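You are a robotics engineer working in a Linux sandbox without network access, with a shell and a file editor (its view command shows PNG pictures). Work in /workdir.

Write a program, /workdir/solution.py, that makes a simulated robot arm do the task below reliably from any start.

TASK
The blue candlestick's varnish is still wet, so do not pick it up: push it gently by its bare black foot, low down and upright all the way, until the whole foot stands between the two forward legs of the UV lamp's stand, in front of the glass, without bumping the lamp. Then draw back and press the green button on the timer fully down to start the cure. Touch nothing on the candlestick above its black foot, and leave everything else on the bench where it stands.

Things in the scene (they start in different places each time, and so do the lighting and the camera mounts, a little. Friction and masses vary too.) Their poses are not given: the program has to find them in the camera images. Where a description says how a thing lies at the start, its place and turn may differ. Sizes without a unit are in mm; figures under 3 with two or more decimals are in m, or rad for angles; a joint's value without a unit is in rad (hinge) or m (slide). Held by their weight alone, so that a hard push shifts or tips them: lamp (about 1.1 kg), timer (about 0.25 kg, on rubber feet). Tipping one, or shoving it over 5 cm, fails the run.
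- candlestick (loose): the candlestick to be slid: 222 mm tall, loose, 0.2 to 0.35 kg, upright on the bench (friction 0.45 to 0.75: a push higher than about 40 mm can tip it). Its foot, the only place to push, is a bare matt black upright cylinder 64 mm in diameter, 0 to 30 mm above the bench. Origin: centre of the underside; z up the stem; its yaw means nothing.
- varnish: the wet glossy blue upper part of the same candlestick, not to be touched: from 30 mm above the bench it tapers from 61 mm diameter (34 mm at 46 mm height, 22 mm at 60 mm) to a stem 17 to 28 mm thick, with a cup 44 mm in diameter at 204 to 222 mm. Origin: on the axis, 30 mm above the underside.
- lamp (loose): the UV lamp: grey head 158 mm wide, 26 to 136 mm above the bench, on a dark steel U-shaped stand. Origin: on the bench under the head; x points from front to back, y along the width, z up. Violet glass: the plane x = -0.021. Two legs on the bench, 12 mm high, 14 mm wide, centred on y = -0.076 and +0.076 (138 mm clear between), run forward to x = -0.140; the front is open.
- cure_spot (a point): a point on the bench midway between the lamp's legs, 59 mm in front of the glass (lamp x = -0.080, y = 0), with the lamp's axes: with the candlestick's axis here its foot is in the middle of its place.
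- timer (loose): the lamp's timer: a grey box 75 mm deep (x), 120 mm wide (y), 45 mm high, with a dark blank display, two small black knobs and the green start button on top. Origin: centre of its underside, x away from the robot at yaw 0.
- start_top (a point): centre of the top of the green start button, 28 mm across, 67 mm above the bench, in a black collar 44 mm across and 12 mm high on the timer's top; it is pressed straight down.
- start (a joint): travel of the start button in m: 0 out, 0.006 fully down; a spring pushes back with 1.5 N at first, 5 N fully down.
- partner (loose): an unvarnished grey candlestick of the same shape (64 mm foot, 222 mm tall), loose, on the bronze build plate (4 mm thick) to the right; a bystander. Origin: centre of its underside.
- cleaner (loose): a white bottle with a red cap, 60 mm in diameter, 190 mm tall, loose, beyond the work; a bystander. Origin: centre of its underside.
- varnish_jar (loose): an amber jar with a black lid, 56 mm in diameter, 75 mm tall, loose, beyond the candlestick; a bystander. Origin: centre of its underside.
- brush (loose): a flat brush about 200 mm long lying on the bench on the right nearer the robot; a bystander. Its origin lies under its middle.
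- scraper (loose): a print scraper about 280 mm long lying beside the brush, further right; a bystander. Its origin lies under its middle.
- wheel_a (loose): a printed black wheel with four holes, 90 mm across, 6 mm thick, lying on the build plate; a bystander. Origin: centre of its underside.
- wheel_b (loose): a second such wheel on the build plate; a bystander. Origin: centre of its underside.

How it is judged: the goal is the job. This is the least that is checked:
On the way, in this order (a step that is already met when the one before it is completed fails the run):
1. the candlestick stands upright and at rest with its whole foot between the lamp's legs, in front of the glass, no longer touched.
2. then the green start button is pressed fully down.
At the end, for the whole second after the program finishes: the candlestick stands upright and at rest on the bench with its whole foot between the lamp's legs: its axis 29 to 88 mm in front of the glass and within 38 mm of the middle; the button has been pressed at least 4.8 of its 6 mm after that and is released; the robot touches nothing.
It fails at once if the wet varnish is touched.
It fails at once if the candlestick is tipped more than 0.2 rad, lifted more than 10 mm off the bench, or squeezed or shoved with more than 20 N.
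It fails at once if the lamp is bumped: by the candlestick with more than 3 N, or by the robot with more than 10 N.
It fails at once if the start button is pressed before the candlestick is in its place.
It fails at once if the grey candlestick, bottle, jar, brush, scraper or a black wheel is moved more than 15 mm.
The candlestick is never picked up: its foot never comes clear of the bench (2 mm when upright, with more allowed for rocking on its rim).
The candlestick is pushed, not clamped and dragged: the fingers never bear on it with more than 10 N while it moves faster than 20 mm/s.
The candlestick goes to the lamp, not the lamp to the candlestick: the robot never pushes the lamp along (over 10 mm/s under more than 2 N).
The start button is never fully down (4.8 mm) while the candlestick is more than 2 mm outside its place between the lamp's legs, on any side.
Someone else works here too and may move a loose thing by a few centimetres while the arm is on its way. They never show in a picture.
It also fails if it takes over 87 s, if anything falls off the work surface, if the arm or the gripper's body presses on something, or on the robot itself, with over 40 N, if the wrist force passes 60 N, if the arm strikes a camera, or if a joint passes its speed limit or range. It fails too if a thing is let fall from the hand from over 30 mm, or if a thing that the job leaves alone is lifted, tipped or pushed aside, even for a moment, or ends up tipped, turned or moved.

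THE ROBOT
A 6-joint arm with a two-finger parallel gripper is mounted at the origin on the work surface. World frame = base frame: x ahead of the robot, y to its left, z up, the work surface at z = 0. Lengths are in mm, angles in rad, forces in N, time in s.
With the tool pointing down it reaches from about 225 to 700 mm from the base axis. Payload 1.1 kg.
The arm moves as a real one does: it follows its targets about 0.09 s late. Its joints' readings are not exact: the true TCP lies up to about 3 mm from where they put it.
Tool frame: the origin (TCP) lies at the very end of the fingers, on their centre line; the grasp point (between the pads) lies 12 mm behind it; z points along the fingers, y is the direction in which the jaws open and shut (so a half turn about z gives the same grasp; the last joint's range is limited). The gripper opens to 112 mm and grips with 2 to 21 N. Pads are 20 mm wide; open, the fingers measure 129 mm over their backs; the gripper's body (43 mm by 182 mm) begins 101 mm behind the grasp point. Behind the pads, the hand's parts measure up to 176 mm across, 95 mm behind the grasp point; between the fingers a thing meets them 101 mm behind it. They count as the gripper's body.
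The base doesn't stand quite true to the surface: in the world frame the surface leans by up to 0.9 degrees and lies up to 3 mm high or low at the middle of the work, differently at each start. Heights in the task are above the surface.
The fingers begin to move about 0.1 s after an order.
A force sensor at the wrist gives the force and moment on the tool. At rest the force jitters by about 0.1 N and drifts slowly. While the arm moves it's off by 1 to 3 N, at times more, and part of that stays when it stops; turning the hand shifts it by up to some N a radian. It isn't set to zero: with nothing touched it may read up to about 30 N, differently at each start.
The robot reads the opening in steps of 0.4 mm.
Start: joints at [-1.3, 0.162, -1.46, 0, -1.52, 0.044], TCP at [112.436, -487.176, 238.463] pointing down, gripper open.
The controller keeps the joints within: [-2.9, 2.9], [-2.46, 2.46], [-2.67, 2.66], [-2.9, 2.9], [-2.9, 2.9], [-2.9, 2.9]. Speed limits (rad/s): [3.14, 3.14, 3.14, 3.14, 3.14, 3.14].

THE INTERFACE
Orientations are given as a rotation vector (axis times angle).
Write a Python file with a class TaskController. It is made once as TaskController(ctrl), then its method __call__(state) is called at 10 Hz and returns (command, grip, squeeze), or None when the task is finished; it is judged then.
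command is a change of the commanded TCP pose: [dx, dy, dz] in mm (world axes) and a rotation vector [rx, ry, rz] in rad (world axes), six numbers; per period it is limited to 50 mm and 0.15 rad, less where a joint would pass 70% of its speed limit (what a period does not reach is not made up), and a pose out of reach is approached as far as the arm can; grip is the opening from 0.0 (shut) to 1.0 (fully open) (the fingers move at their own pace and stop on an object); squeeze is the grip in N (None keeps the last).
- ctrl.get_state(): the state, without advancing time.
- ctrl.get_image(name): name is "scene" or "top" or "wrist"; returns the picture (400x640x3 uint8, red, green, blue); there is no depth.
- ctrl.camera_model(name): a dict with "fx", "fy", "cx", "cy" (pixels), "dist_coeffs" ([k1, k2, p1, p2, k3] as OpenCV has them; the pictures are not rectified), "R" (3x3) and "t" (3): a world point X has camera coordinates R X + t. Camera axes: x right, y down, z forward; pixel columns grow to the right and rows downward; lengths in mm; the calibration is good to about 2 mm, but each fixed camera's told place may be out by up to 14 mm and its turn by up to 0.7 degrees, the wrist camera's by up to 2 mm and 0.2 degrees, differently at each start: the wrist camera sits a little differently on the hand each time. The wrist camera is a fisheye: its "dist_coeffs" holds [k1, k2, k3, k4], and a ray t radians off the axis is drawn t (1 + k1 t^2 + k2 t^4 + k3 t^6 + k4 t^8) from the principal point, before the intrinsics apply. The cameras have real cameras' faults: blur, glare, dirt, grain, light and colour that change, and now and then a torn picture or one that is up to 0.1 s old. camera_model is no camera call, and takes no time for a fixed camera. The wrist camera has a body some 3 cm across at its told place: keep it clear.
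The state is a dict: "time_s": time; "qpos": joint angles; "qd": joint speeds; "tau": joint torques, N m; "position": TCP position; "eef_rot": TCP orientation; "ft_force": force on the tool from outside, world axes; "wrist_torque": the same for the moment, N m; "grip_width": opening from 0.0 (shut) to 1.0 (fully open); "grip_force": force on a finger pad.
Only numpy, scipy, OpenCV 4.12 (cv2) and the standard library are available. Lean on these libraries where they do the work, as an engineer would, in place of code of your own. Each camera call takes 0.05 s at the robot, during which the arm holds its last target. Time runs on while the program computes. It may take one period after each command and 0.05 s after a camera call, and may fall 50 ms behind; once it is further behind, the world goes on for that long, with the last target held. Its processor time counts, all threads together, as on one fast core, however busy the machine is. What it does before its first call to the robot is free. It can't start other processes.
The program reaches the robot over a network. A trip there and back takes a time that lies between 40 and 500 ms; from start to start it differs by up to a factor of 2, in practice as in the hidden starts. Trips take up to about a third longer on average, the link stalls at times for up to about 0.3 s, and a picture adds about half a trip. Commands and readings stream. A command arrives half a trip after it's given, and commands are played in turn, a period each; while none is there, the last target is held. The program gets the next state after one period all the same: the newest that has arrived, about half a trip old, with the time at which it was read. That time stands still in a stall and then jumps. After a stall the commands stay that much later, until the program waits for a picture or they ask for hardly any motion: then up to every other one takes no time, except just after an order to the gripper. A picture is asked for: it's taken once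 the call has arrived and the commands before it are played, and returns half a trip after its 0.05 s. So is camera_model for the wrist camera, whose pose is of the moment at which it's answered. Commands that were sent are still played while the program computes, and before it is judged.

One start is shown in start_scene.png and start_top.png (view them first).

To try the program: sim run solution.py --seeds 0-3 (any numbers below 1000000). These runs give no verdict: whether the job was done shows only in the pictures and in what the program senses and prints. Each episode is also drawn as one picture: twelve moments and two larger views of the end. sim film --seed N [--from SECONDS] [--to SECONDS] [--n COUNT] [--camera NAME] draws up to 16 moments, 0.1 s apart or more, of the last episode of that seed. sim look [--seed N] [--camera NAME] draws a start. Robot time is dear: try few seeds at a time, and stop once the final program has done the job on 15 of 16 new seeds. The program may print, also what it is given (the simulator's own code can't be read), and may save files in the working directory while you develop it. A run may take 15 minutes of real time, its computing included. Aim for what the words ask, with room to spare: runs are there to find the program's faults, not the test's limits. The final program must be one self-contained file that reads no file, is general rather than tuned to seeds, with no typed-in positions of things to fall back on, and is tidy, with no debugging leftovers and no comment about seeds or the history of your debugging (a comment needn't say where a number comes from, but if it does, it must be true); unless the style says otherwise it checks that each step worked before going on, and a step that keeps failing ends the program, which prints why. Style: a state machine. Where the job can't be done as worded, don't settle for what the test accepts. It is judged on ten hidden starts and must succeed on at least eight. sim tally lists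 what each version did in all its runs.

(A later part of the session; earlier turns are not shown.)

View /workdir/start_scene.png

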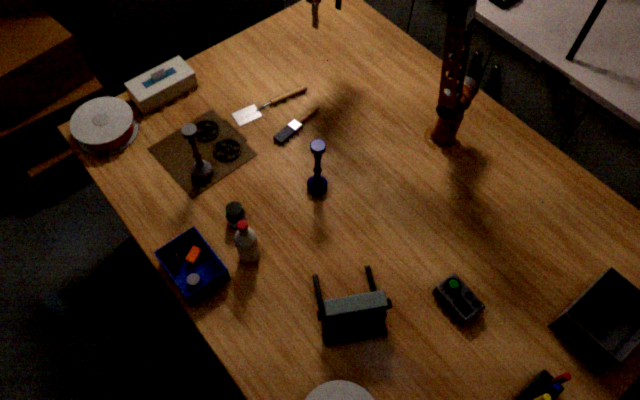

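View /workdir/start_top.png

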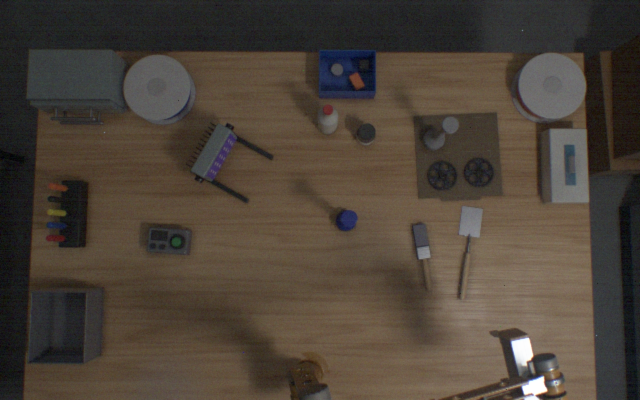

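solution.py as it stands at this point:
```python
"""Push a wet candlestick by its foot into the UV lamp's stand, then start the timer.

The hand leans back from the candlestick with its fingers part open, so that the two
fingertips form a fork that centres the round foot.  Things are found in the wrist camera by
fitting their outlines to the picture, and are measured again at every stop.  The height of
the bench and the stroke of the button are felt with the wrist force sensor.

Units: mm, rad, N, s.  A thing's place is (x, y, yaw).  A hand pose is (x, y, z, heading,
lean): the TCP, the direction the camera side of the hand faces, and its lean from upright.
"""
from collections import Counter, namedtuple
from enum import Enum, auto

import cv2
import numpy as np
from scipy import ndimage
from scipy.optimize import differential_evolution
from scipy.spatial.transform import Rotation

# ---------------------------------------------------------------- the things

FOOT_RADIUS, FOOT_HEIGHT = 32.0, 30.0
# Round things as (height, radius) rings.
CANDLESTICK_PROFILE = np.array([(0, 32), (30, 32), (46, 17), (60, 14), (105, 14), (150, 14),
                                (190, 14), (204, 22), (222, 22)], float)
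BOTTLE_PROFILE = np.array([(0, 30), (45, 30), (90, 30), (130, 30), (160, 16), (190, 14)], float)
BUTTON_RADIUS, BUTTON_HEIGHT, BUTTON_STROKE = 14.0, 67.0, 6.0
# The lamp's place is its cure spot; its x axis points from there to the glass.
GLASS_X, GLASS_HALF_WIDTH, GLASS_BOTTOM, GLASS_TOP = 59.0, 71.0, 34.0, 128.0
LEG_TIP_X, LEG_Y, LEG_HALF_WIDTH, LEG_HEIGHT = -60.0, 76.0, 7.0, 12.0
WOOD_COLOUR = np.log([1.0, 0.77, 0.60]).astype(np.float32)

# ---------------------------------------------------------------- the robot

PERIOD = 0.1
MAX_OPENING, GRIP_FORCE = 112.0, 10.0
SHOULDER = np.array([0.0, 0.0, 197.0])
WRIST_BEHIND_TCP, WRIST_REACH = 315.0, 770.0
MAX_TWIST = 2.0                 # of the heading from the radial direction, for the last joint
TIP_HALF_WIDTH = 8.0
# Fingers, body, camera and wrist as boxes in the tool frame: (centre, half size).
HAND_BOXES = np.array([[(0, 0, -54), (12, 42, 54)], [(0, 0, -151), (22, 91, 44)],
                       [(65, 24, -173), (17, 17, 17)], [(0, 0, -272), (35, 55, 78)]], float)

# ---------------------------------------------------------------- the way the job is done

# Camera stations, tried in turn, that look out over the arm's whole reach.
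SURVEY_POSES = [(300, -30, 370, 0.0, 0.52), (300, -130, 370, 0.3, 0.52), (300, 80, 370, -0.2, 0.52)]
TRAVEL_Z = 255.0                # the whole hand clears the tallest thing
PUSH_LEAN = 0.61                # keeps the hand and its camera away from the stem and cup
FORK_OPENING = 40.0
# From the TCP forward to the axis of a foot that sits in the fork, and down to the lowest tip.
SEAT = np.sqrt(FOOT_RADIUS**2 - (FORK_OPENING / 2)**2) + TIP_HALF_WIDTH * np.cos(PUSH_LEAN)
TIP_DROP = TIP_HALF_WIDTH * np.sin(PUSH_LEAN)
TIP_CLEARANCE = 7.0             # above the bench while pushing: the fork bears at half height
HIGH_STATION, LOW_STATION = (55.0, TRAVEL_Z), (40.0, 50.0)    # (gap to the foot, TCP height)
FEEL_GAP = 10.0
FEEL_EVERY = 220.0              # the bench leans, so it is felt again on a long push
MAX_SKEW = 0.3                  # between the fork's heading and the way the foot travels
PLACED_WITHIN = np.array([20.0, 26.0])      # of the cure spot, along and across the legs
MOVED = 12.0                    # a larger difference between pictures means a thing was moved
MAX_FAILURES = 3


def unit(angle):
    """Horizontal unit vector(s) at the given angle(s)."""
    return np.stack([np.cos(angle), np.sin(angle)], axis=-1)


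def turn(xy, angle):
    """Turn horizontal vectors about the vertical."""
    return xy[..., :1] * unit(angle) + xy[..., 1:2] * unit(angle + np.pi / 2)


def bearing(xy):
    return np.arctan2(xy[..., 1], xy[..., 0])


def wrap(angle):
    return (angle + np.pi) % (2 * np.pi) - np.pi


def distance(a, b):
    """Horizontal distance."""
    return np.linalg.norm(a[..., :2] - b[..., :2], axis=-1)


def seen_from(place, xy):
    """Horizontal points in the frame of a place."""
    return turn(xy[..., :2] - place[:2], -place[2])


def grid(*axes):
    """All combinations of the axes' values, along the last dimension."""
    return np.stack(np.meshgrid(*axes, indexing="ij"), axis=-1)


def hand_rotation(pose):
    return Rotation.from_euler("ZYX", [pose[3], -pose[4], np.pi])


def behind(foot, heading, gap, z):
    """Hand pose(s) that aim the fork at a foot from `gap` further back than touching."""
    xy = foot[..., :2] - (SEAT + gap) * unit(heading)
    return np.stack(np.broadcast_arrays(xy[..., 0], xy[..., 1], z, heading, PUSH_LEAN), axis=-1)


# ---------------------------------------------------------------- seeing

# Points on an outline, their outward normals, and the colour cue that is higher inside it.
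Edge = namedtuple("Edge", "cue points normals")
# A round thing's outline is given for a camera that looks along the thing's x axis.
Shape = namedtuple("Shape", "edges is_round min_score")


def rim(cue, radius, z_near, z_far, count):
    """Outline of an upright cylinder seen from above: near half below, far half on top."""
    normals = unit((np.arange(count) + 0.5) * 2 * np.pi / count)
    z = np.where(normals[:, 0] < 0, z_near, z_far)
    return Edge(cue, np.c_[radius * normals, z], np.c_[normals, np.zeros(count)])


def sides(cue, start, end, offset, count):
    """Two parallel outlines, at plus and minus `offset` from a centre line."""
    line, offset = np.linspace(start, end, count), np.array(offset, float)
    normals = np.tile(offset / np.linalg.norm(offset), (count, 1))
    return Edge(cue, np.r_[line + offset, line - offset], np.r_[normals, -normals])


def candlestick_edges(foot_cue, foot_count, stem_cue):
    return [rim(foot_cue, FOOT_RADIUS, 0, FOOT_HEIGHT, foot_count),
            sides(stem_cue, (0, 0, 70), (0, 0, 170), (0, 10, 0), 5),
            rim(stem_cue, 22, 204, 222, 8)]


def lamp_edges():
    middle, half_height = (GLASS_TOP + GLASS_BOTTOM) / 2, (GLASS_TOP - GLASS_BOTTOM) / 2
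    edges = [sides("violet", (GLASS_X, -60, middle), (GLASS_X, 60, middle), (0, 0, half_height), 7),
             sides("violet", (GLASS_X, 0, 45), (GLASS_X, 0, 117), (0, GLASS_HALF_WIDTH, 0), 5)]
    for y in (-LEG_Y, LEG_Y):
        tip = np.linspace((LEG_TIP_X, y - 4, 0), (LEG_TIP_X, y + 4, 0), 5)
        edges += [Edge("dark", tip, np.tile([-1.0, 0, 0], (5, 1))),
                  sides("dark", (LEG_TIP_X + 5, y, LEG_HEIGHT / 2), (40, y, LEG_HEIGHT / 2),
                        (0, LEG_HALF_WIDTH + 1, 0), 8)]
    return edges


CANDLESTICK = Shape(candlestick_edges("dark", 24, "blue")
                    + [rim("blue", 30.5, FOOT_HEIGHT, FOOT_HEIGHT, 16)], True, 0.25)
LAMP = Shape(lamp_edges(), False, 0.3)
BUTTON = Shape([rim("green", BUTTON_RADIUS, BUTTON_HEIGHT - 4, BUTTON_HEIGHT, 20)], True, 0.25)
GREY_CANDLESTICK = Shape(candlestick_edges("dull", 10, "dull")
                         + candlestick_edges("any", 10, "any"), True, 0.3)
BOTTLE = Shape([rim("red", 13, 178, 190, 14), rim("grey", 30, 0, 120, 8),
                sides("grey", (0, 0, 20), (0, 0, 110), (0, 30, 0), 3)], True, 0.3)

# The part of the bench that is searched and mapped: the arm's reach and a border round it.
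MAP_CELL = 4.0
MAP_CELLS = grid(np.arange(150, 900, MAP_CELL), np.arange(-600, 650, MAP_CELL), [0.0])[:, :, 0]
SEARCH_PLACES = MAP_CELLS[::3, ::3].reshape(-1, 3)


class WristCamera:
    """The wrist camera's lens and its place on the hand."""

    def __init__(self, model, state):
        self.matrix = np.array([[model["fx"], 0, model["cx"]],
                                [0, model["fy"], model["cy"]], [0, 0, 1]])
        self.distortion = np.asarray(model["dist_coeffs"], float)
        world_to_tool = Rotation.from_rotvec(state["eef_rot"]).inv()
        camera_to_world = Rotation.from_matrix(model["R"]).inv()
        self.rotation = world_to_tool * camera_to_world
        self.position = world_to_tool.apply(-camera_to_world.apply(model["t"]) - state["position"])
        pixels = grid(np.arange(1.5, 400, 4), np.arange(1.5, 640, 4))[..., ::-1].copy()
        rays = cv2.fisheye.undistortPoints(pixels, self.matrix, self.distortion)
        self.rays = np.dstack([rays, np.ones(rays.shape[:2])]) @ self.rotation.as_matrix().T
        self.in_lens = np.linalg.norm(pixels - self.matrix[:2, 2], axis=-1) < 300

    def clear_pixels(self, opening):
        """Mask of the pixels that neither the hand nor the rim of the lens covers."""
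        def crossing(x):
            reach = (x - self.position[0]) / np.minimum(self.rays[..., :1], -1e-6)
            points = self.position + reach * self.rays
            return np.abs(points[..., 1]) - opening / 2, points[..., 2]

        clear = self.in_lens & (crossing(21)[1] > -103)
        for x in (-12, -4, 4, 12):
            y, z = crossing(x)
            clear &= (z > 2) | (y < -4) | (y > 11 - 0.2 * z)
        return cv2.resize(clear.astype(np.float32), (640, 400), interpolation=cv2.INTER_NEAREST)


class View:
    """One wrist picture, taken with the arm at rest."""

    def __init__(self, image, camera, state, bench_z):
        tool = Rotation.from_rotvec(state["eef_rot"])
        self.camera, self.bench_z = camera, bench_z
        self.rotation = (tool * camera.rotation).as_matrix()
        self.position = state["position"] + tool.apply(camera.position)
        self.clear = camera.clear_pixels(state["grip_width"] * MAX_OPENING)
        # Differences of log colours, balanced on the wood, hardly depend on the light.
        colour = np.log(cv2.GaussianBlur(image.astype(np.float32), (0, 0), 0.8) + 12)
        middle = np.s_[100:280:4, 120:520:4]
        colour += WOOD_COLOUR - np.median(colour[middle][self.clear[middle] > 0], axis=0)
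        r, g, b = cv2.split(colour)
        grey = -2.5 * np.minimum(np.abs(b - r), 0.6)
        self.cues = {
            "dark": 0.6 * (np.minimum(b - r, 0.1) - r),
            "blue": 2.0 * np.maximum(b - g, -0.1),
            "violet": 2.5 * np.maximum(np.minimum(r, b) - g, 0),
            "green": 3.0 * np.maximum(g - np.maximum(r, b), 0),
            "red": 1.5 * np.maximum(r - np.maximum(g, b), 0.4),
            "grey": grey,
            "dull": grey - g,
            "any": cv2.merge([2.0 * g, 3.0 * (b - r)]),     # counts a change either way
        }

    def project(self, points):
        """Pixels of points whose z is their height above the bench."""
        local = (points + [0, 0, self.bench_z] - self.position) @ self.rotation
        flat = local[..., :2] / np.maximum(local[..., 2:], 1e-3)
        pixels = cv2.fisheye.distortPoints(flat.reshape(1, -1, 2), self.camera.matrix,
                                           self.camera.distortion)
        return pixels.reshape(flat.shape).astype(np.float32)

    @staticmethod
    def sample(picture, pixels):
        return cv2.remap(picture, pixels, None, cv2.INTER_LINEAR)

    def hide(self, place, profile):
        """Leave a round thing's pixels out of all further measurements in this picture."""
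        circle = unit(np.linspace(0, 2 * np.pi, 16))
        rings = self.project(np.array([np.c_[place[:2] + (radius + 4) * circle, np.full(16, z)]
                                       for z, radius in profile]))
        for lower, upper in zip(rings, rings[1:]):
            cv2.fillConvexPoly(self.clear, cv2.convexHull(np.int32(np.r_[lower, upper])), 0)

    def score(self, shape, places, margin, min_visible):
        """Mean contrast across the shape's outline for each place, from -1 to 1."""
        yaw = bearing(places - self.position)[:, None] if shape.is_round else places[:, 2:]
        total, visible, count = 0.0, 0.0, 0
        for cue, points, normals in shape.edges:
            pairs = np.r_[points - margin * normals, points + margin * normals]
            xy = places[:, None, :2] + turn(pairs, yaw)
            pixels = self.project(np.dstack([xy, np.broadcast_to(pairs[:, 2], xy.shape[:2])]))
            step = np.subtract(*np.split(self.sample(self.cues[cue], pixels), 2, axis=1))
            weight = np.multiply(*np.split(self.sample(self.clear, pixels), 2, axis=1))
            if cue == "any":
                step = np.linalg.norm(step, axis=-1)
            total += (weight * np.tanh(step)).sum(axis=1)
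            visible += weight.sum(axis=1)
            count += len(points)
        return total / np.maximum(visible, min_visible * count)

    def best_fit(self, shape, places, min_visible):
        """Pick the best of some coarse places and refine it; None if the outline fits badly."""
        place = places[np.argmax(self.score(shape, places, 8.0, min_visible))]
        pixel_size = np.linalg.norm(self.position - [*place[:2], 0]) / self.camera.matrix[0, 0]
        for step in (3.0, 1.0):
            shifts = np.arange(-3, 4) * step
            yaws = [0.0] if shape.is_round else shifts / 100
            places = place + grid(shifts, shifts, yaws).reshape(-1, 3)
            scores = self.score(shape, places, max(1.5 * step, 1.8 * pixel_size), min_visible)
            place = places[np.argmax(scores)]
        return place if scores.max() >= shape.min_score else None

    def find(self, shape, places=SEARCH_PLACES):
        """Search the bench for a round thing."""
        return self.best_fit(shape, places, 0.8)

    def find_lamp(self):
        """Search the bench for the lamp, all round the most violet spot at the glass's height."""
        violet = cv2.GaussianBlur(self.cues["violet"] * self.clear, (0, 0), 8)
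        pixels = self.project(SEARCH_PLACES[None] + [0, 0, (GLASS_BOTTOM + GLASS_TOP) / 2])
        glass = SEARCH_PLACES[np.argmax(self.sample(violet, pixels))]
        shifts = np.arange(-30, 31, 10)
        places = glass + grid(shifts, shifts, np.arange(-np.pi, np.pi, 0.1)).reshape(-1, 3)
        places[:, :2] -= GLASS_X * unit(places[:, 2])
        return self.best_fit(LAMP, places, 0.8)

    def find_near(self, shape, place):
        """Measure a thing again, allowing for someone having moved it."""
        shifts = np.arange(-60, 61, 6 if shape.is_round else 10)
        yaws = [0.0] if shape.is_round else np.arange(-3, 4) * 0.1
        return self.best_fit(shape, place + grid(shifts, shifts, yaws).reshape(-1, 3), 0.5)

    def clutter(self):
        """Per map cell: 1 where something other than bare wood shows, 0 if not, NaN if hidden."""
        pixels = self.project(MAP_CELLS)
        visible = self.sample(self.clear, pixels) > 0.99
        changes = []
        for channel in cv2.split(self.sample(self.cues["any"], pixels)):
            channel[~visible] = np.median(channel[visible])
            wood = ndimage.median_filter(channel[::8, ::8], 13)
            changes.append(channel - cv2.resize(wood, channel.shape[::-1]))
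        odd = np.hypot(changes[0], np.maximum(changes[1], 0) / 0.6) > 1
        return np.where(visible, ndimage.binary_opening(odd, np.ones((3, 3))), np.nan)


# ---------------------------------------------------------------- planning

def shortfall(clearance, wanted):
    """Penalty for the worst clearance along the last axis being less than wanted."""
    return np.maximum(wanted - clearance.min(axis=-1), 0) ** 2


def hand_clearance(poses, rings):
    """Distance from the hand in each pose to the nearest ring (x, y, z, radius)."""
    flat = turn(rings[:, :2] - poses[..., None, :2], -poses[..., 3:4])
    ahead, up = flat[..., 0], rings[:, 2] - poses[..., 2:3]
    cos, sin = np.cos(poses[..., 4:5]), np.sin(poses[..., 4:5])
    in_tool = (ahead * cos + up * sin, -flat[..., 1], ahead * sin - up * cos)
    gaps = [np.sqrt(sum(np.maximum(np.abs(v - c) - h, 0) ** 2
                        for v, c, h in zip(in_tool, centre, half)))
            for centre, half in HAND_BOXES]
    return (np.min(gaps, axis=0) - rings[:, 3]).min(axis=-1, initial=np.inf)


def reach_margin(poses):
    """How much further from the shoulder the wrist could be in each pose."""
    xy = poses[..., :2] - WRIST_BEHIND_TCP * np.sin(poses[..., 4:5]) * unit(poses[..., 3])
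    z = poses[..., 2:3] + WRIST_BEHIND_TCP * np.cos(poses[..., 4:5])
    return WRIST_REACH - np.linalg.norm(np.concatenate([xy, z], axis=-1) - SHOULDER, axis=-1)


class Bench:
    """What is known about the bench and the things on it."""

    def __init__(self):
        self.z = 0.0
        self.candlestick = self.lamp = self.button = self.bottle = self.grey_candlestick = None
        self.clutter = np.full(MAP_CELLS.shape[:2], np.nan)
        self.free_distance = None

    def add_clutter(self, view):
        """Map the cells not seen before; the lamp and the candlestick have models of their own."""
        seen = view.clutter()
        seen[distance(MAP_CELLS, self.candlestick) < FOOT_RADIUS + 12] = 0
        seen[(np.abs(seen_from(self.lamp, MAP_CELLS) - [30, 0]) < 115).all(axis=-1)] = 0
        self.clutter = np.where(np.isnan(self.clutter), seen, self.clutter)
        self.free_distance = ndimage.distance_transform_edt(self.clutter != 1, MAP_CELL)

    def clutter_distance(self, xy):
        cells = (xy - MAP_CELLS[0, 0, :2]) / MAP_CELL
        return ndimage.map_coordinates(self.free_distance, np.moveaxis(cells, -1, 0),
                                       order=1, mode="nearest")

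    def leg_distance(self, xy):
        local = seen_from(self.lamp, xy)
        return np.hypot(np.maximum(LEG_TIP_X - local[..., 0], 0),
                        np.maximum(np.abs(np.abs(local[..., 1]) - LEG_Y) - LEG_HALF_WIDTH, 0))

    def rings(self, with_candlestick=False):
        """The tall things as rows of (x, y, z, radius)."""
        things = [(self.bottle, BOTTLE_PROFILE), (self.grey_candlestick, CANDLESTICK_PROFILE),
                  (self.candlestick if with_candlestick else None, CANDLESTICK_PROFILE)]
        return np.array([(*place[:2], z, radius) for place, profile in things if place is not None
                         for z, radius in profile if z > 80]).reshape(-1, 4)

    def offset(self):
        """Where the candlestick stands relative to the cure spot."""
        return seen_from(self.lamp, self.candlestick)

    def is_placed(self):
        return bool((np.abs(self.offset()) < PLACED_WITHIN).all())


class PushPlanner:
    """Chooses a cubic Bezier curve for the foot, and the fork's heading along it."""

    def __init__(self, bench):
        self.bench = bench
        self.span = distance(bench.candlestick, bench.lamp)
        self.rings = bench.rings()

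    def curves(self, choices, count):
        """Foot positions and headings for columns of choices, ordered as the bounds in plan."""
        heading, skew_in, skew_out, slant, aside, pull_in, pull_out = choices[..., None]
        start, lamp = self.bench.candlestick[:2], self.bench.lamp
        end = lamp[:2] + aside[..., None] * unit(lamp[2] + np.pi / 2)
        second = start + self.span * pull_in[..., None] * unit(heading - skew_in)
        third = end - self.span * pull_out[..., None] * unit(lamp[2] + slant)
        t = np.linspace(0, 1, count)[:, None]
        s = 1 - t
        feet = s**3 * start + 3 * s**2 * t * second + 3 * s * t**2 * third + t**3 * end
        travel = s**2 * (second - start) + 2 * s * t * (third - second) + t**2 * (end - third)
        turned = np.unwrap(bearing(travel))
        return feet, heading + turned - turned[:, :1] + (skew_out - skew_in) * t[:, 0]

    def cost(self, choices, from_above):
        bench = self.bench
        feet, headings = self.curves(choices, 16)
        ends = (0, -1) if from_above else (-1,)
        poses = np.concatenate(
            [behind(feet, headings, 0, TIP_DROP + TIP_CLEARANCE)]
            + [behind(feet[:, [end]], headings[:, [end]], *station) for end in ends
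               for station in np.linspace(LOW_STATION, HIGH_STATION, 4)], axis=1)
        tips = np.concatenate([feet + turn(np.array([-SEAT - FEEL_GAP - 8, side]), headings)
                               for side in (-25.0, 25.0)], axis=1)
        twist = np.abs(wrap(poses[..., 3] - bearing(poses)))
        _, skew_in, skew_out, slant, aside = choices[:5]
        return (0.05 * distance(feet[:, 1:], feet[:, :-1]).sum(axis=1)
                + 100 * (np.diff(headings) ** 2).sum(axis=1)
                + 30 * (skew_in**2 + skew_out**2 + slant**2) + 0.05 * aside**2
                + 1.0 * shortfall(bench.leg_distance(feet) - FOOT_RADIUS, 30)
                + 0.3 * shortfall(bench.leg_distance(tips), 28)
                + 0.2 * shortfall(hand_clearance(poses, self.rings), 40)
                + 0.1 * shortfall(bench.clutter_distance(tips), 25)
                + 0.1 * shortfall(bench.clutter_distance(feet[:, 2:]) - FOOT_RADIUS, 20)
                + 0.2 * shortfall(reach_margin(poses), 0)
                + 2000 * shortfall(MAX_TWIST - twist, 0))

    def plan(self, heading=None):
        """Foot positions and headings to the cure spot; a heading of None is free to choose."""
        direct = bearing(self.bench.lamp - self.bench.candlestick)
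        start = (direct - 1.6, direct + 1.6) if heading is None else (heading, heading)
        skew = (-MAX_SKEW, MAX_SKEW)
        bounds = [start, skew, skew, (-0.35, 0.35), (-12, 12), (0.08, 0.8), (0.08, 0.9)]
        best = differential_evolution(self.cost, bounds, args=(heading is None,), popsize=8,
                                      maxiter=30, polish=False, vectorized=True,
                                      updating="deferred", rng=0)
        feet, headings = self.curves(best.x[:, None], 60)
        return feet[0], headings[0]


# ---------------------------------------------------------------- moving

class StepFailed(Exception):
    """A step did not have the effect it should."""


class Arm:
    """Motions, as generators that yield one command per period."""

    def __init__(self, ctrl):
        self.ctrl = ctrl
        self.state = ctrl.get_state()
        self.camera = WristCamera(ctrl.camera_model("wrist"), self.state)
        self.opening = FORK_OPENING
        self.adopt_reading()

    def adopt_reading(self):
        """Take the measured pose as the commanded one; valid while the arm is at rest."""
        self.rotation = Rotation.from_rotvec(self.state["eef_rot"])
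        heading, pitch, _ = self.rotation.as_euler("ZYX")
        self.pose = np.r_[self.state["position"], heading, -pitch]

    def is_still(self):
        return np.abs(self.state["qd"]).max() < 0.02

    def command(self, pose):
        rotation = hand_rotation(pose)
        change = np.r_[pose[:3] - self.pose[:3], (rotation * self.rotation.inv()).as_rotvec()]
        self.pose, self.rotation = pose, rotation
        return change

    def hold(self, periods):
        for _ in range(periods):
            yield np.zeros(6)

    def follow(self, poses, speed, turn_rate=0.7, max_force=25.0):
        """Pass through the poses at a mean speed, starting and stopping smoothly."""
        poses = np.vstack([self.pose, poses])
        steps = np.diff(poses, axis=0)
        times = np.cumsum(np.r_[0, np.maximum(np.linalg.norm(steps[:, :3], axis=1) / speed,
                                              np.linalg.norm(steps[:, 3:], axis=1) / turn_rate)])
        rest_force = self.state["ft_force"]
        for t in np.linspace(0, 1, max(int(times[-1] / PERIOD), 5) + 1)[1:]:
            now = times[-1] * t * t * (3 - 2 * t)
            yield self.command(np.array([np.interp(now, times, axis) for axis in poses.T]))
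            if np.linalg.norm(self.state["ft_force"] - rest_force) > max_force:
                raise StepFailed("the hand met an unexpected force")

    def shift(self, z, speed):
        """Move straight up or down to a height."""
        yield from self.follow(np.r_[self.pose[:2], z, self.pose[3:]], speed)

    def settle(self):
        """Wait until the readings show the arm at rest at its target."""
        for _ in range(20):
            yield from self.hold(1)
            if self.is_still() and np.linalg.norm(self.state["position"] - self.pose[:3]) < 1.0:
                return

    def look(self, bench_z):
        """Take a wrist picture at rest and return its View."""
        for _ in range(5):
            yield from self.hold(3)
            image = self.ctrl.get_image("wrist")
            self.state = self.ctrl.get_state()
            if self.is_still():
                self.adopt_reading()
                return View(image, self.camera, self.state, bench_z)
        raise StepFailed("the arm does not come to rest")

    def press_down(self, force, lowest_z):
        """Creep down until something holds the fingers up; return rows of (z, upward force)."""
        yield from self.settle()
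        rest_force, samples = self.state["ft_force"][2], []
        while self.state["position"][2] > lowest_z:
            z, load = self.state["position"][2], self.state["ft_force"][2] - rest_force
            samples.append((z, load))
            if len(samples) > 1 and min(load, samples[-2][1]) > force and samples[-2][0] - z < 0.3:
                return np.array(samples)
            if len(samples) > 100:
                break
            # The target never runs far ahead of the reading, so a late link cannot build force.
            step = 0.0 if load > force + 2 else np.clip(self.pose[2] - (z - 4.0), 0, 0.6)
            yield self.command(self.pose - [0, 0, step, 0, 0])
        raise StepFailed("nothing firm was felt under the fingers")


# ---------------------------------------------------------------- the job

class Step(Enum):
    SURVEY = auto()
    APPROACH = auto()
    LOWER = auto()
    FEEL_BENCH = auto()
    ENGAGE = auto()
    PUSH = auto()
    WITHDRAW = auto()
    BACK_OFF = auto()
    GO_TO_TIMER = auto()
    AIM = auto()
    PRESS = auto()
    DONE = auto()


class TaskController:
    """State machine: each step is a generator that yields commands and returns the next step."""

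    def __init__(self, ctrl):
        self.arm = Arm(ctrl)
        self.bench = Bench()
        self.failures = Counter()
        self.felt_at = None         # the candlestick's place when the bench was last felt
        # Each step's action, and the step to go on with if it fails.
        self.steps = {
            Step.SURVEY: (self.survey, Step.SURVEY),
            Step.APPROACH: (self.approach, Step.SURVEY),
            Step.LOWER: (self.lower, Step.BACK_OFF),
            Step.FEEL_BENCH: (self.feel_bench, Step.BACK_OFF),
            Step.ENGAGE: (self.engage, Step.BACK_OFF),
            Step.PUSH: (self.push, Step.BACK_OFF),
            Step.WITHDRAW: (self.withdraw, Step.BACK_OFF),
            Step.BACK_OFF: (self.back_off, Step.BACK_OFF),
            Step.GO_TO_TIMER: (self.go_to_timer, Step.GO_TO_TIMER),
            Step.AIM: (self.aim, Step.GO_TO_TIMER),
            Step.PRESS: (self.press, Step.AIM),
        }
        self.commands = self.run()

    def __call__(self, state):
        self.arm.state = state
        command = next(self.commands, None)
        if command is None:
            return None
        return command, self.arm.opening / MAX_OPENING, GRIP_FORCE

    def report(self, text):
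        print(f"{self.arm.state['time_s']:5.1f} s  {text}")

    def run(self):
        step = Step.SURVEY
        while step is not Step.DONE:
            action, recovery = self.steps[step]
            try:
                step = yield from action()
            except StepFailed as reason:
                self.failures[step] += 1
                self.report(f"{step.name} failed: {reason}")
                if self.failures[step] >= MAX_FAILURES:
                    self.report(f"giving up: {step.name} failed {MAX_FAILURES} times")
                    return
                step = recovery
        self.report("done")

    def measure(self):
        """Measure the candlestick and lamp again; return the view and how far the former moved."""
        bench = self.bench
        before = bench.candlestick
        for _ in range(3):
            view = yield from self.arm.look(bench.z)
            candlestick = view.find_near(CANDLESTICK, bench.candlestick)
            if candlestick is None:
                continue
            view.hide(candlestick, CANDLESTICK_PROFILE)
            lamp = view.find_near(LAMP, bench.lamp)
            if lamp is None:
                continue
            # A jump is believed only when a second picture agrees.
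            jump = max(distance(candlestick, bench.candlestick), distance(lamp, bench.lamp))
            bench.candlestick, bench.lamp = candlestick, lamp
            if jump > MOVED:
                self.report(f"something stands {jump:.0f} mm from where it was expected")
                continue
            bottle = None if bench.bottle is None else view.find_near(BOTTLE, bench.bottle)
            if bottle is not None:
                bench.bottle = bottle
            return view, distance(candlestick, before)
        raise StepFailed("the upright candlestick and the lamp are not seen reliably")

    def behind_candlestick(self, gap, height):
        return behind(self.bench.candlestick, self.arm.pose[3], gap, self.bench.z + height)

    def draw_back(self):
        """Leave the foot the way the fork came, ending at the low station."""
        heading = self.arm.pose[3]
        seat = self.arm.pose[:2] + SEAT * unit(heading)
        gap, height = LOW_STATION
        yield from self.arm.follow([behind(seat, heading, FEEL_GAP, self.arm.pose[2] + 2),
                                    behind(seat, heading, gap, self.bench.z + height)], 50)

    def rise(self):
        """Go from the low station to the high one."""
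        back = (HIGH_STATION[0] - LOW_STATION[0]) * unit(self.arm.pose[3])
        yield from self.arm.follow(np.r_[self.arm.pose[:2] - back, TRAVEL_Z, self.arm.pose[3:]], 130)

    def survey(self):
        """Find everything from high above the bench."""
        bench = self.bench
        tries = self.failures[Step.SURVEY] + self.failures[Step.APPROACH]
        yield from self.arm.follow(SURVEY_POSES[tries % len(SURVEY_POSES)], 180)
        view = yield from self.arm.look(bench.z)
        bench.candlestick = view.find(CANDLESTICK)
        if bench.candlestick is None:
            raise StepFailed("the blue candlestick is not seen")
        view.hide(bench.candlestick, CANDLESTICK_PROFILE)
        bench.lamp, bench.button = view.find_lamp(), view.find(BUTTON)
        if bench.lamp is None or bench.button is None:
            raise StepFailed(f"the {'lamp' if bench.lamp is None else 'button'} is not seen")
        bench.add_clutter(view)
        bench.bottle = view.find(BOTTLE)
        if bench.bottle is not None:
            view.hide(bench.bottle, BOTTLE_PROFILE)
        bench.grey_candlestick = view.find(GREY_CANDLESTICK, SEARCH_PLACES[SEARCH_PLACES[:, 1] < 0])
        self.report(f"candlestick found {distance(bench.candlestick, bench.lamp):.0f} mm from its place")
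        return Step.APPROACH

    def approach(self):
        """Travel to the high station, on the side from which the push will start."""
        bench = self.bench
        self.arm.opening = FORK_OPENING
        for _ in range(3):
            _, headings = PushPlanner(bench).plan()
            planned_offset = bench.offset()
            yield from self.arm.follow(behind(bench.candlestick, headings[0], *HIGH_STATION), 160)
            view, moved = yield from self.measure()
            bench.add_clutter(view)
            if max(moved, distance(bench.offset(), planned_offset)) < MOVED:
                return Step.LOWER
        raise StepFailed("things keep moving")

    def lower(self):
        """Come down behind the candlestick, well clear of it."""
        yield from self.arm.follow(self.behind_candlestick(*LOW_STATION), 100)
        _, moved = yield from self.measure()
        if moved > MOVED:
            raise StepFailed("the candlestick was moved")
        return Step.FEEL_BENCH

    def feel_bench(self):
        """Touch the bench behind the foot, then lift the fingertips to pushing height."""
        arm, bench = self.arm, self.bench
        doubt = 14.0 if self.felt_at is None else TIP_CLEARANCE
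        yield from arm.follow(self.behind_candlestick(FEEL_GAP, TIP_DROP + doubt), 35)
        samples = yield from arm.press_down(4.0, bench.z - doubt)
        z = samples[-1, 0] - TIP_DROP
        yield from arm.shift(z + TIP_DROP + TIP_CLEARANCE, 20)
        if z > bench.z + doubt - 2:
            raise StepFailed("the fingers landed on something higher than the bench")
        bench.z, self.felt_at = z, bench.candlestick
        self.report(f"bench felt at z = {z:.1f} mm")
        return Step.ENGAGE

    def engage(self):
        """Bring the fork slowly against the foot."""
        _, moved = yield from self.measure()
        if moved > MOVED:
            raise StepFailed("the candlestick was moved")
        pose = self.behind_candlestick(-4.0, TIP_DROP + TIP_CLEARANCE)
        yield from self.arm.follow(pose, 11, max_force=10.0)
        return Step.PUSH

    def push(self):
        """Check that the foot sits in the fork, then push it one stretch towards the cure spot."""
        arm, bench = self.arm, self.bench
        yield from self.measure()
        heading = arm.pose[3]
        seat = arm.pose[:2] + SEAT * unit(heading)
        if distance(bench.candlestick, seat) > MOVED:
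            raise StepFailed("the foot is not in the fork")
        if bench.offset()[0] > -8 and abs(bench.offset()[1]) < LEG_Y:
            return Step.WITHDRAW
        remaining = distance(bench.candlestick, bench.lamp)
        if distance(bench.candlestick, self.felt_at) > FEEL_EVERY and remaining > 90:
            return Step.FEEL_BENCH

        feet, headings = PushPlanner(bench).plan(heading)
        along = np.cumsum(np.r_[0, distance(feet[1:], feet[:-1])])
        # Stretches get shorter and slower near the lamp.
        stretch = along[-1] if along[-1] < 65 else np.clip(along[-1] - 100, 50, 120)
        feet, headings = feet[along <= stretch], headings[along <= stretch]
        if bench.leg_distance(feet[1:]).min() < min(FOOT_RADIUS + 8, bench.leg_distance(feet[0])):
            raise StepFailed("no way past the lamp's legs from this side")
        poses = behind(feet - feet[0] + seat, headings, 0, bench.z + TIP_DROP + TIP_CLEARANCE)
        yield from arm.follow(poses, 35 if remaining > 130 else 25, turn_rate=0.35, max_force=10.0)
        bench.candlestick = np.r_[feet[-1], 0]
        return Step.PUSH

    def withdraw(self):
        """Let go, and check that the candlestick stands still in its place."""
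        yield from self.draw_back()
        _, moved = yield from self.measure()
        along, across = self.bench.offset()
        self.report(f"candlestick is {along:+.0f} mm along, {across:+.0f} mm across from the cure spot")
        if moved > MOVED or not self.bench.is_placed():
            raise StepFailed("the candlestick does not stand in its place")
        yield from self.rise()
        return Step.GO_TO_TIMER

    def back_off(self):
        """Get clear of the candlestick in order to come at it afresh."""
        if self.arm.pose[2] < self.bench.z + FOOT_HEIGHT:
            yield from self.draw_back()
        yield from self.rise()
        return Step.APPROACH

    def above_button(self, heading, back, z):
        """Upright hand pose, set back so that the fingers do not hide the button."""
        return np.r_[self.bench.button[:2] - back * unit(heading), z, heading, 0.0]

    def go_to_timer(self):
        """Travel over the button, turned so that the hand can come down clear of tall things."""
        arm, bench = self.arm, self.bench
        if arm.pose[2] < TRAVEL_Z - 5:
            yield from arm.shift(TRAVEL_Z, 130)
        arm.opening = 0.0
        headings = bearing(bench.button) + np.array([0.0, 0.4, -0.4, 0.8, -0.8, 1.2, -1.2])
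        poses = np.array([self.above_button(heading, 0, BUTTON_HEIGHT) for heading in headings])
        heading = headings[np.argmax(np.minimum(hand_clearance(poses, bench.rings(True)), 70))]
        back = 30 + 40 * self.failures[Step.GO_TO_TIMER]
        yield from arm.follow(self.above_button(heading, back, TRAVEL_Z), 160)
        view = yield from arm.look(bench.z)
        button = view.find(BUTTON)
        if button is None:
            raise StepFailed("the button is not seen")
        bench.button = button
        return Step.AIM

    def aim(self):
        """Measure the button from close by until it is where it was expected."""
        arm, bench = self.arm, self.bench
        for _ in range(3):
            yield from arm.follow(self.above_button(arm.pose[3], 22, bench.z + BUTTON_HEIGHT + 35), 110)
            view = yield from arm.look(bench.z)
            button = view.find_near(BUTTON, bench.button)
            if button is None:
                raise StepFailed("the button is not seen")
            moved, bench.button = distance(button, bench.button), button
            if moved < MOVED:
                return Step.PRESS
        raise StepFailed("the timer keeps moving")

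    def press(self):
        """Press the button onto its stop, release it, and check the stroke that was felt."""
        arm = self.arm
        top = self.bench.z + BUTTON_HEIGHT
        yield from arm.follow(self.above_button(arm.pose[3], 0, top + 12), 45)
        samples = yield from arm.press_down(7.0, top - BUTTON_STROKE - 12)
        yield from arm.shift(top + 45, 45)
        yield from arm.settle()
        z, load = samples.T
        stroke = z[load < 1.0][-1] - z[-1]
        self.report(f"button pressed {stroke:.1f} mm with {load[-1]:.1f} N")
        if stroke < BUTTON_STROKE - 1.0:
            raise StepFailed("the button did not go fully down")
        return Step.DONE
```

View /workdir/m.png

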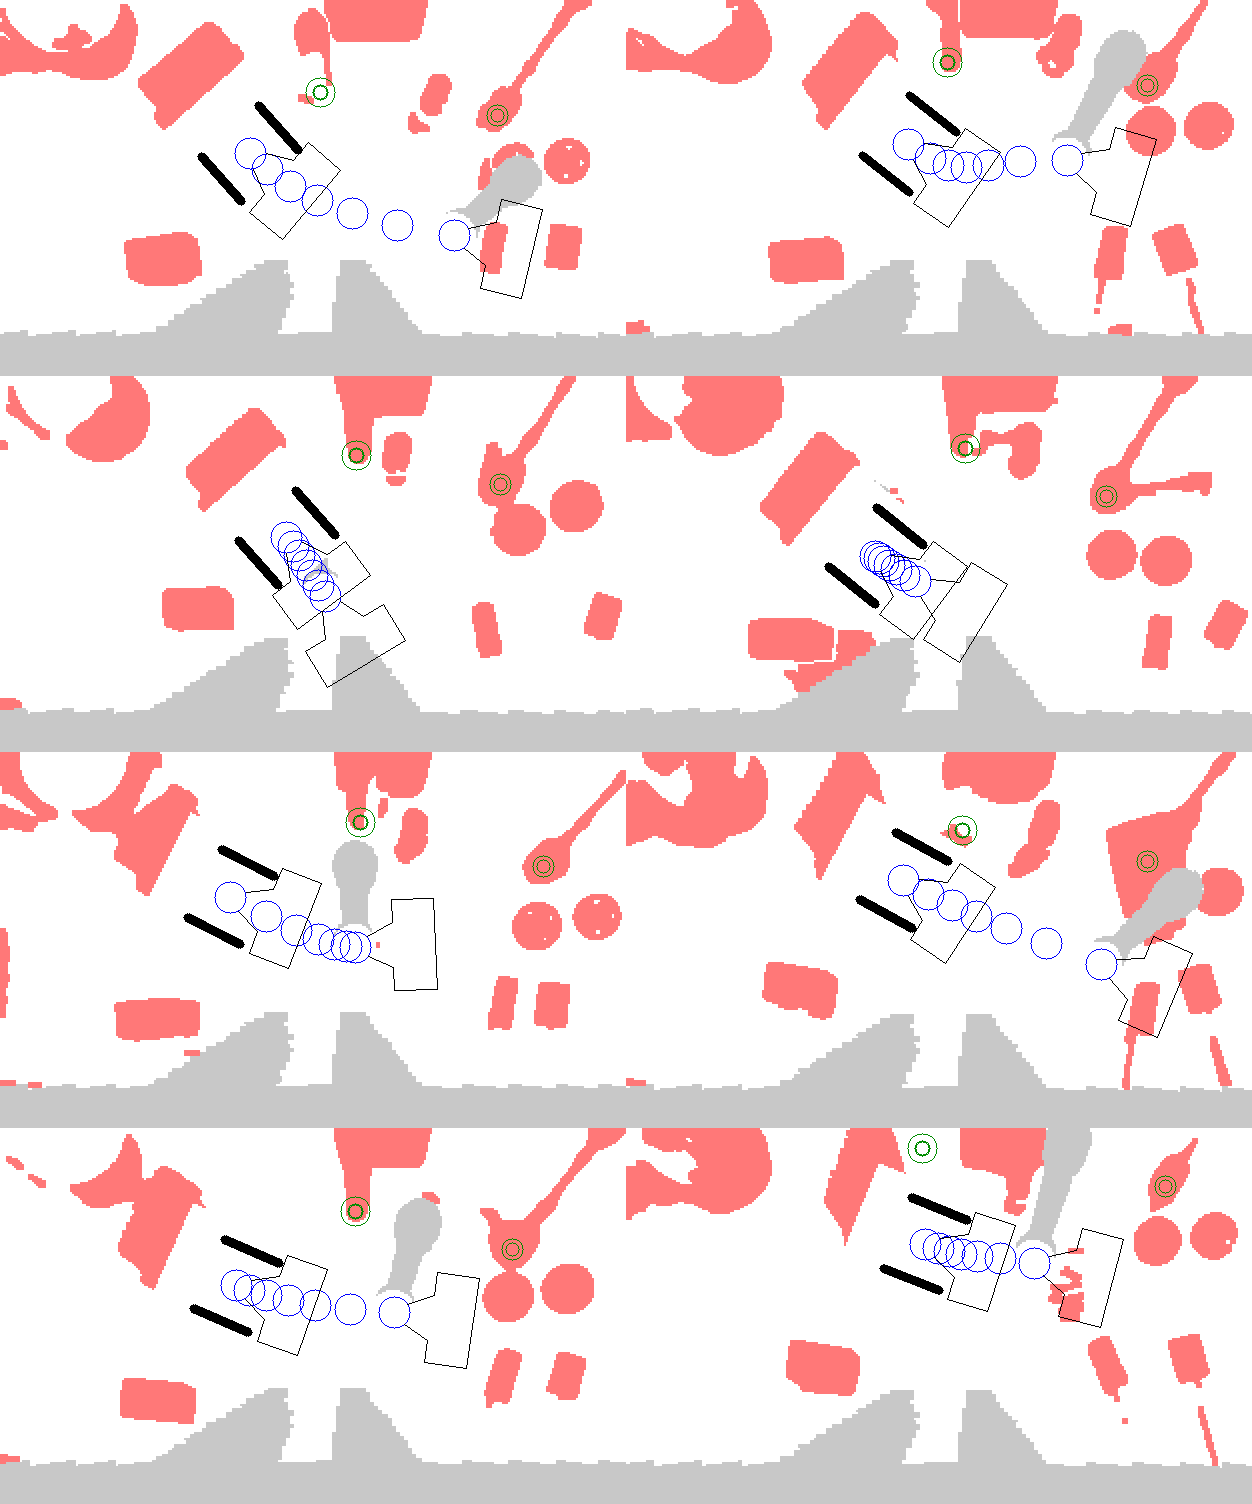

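```bash
cd /workdir; sed -i 's/^FEEL_GAP = 10.0/FEEL_GAP = 8.0/' solution.py; cat > dev/show.py <<'E'
import sys,pickle,glob; sys.path.insert(0,'.')
import solution as S
from solution import *
np.set_printoptions(precision=1,suppress=True,linewidth=170)
f=sys.argv[1] if len(sys.argv)>1 and sys.argv[1]!='-' else sorted(glob.glob('dev/d/r_*'))[-1]
L=pickle.load(open(f,'rb')); cam=WristCamera.__new__(WristCamera); cam.__dict__=L['cam']
o=[]
for i,(im,st,bz) in enumerate(L['shots']):
    v=View(im,cam,st,bz); c=np.uint8(np.clip(im[...,::-1]*(150/np.median(im[100:250,200:400])),0,255)); c=np.ascontiguousarray(c)
    h=Rotation.from_rotvec(st['eef_rot']).as_euler('ZYX')[0]
    s='%2d t=%.1f tcp %s h %.2f F %s'%(i,st['time_s'],st['position'],h,st['ft_force']-L['shots'][0][1]['ft_force'])
    for k,n,p,sc in L['fits']:
        if k!=i: continue
        sh=getattr(S,n); s+=' | %s %s%s %.2f'%(n[:3],p[:2].round(),' %.2f'%p[2] if n=='LAMP' else '',sc)
        if n=='CANDLESTICK': s+=' seat%s'%seen_from(np.r_[st['position'][:2]+SEAT*unit(h),h],p)
        if sc<sh.min_score: continue
        yaw=bearing(p-v.position) if sh.is_round else p[2]
        for e in sh.edges:
            for q in v.project(np.c_[p[:2]+turn(e.points,np.array(yaw)),e.points[:,2]]): cv2.circle(c,tuple(np.int32(np.clip(q+.5,-9,5000))),1,(0,255,0),-1)
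    print(s); c=np.ascontiguousarray(c[:310,110:530]); cv2.putText(c,str(i),(3,300),0,.7,(0,0,255),2); o.append(c)
while len(o)%4: o.append(o[0]*0)
cv2.imwrite('m.png',np.vstack([np.hstack(o[i:i+4]) for i in range(0,len(o),4)]))
E
cat solution.py dev/hook.py > dev/dbg.py; sim run dev/dbg.py --seeds 0; python3 dev/show.py
```

View /workdir/m.png

```text
seed 0: ran (37.92 s, 0.92 s of it while the program computed)
  peaks (forces smoothed over 0.04 s; joint_speed as a share of its limit): {'wrist_N': 12.25, 'joint_speed': 0.64}
  printed:
      3.4 s  candlestick found 193 mm from its place
     12.9 s  bench felt at z = 1.7 mm
     25.5 s  candlestick is +1 mm along, +0 mm across from the cure spot
     36.5 s  button pressed 6.7 mm with 8.3 N
     36.5 s  done
    dev/d/r_1799220936640.pkl
seed 0 drawn, picture: /workdir/pics/film_10_0.png
1 run
 0 t=3.4 tcp [298.5 -33.3 372.9] h -0.00 F [0. 0. 0.] | CAN [468.  18.] 0.47 seat[137.9  51.5] | LAM [608. 151.] 0.72 0.64 | BUT [392. 310.] 0.56 | BOT [741.  -5.] 0.55 | GRE [ 669. -378.] 0.45
 1 t=5.7 tcp [405.6 -40.8 255.1] h 0.76 F [-0.2 -1.7 -0.2] | CAN [468.  17.] 0.43 seat[53.5 -1.1] | LAM [609. 150.] 0.73 0.63 | BOT [741.  -5.] 0.50
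 2 t=8.3 tcp [416.2 -33.5  50.1] h 0.76 F [ 0.2 -1.5  0.1] | CAN [468.  19.] 0.42 seat[42.2  2.6] | LAM [610. 154.] 0.73 0.58 | BOT [749.   1.] 0.17
 3 t=13.5 tcp [438.3  -7.4  12.4] h 0.76 F [-0.8 -1.3 -0.3] | CAN [469.  18.] 0.34 seat[ 8.2 -2.6] | LAM [610. 153.] 0.73 0.35 | BOT [744.  -4.] 0.25
 4 t=15.2 tcp [449.8  -1.9  13.9] h 0.76 F [-1.  -1.6 -0. ] | CAN [469.  19.] 0.33 seat[-3.2  2.1] | LAM [609. 152.] 0.73 0.44 | BOT [746.  -2.] 0.28
 5 t=18.4 tcp [515.   61.8  13.3] h 0.75 F [-0.8 -1.8  0.8] | CAN [535.  81.] 0.31 seat[-4.1  0.6] | LAM [610. 151.] 0.73 0.49 | BOT [746.  -4.] 0.33
 6 t=21.0 tcp [550.6  94.9  13.4] h 0.75 F [-0.5 -2.1  0.1] | CAN [570. 114.] 0.32 seat[-4.1  1. ] | LAM [611. 151.] 0.74 0.41 | BOT [748.  -4.] 0.24
 7 t=23.8 tcp [591.6 131.8  13.3] h 0.74 F [-0.9 -1.8  0.7] | CAN [610. 150.] 0.25 seat[-5.5  0.9] | LAM [612. 151.] 0.72 0.37 | BOT [750.  -4.] 0.24
 8 t=25.5 tcp [562.  104.8  51.6] h 0.74 F [-0.2 -1.4 -0.2] | CAN [612. 151.] 0.31 seat[36.7  0.3] | LAM [611. 150.] 0.73 0.43 | BOT [749.  -4.] 0.24
 9 t=29.2 tcp [368.5 291.4 255.3] h 0.67 F [-0.7 -1.9  1.2] | BUT [398. 312.] 0.55
10 t=31.2 tcp [381.  298.5 103.6] h 0.67 F [-0.7 -1.8  1.2] | BUT [398. 313.] 0.66
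```

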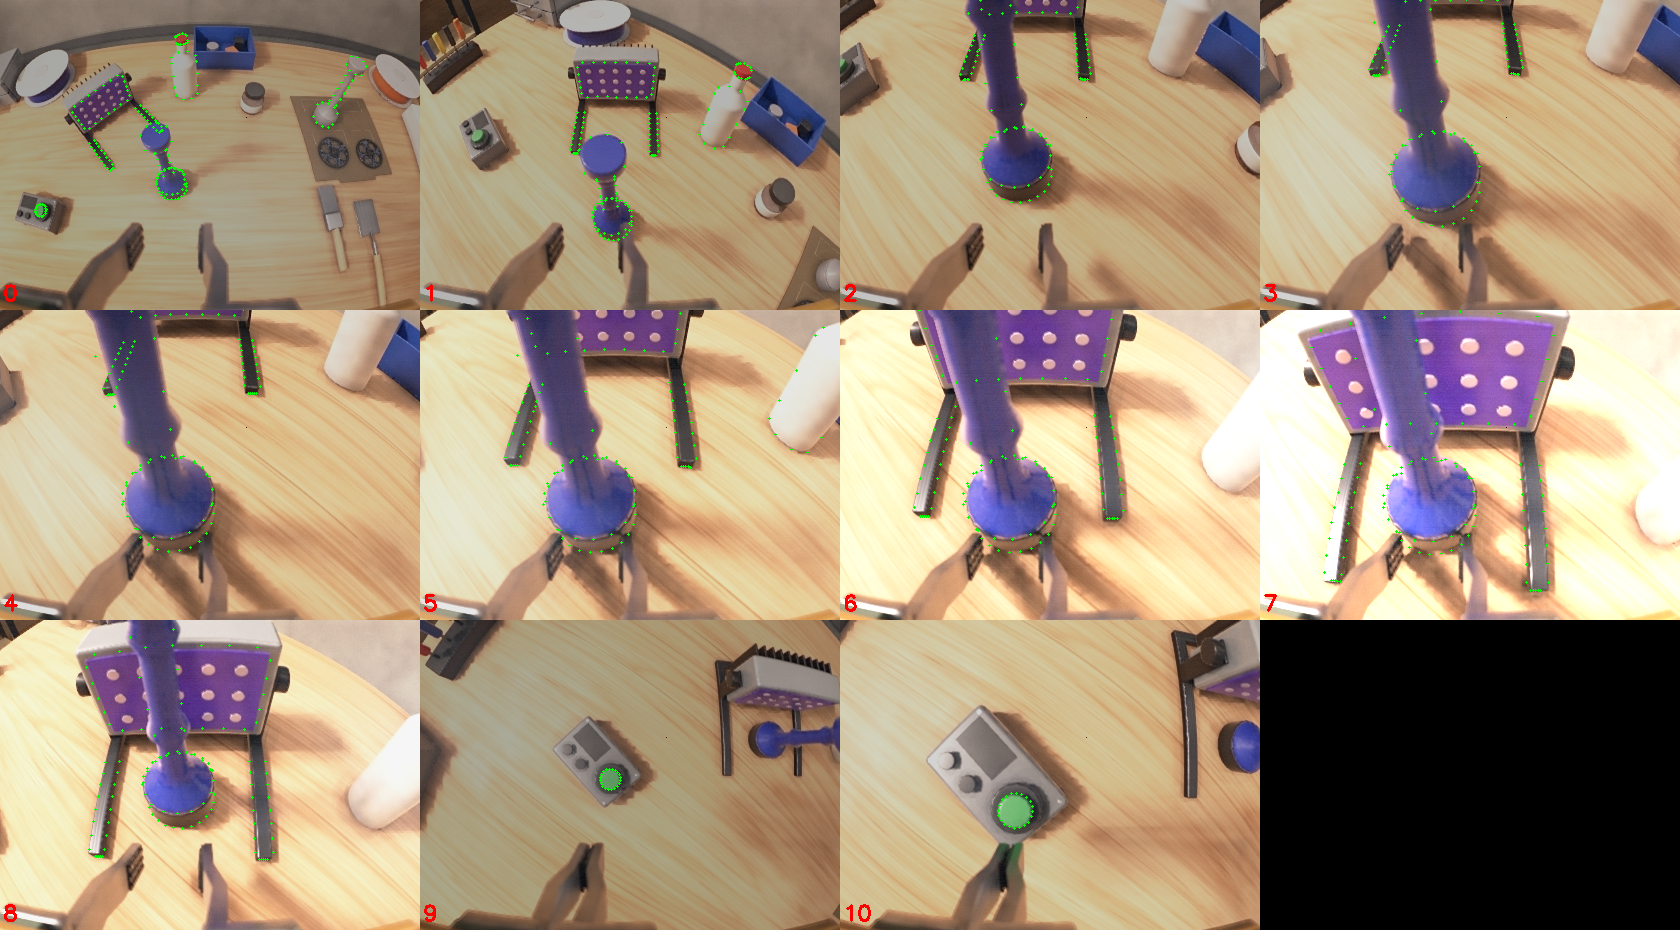

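```bash
cd /workdir; cat > dev/plot.py <<'E'
import sys,pickle,glob,numpy as np,cv2
fs=sys.argv[1:] or sorted(glob.glob('dev/d/r_*'))[-1:]
o=[]
for f in fs:
    S=pickle.load(open(f,'rb'))['states']; t=np.array([s['time_s'] for s in S]); F=np.array([s['ft_force'] for s in S]); z=np.array([s['position'][2] for s in S])
    F=F-F[np.argmax(z<60)]; qd=np.array([np.abs(s['qd']).max() for s in S])
    c=np.full((300,1500,3),255,np.uint8); X=t*1500/t[-1]
    for k in range(-5,16,5): cv2.line(c,(0,200-12*k),(1500,200-12*k),(200,200,200))
    for k in range(0,int(t[-1]),5): cv2.putText(c,str(k),(int(k*1500/t[-1]),295),0,.5,(0,0,0))
    for y,col in ((F[:,0],(0,0,255)),(F[:,1],(0,160,0)),(F[:,2],(255,0,0)),(z/5-5,(0,0,0)),(qd*5,(0,160,255))): cv2.polylines(c,[np.int32(np.c_[X,200-12*y])],False,col)
    o.append(c); i=qd.argmax(); print(t[i],S[i]['qd'].round(2), np.abs([s['qpos'] for s in S]).max(0).round(2))
cv2.imwrite('m1.png',np.vstack(o))
E
python3 dev/plot.py; sim film --seed 0 --from 12 --to 36 --n 12 --camera scene
```

View /workdir/m1.png

View /workdir/pics/film_10_0.png

```text
4.3917 [-0.63  0.73 -0.05  0.78  0.17 -1.94] [1.3  0.76 2.23 0.87 1.55 1.77]
picture: /workdir/pics/part_0_0.png
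```

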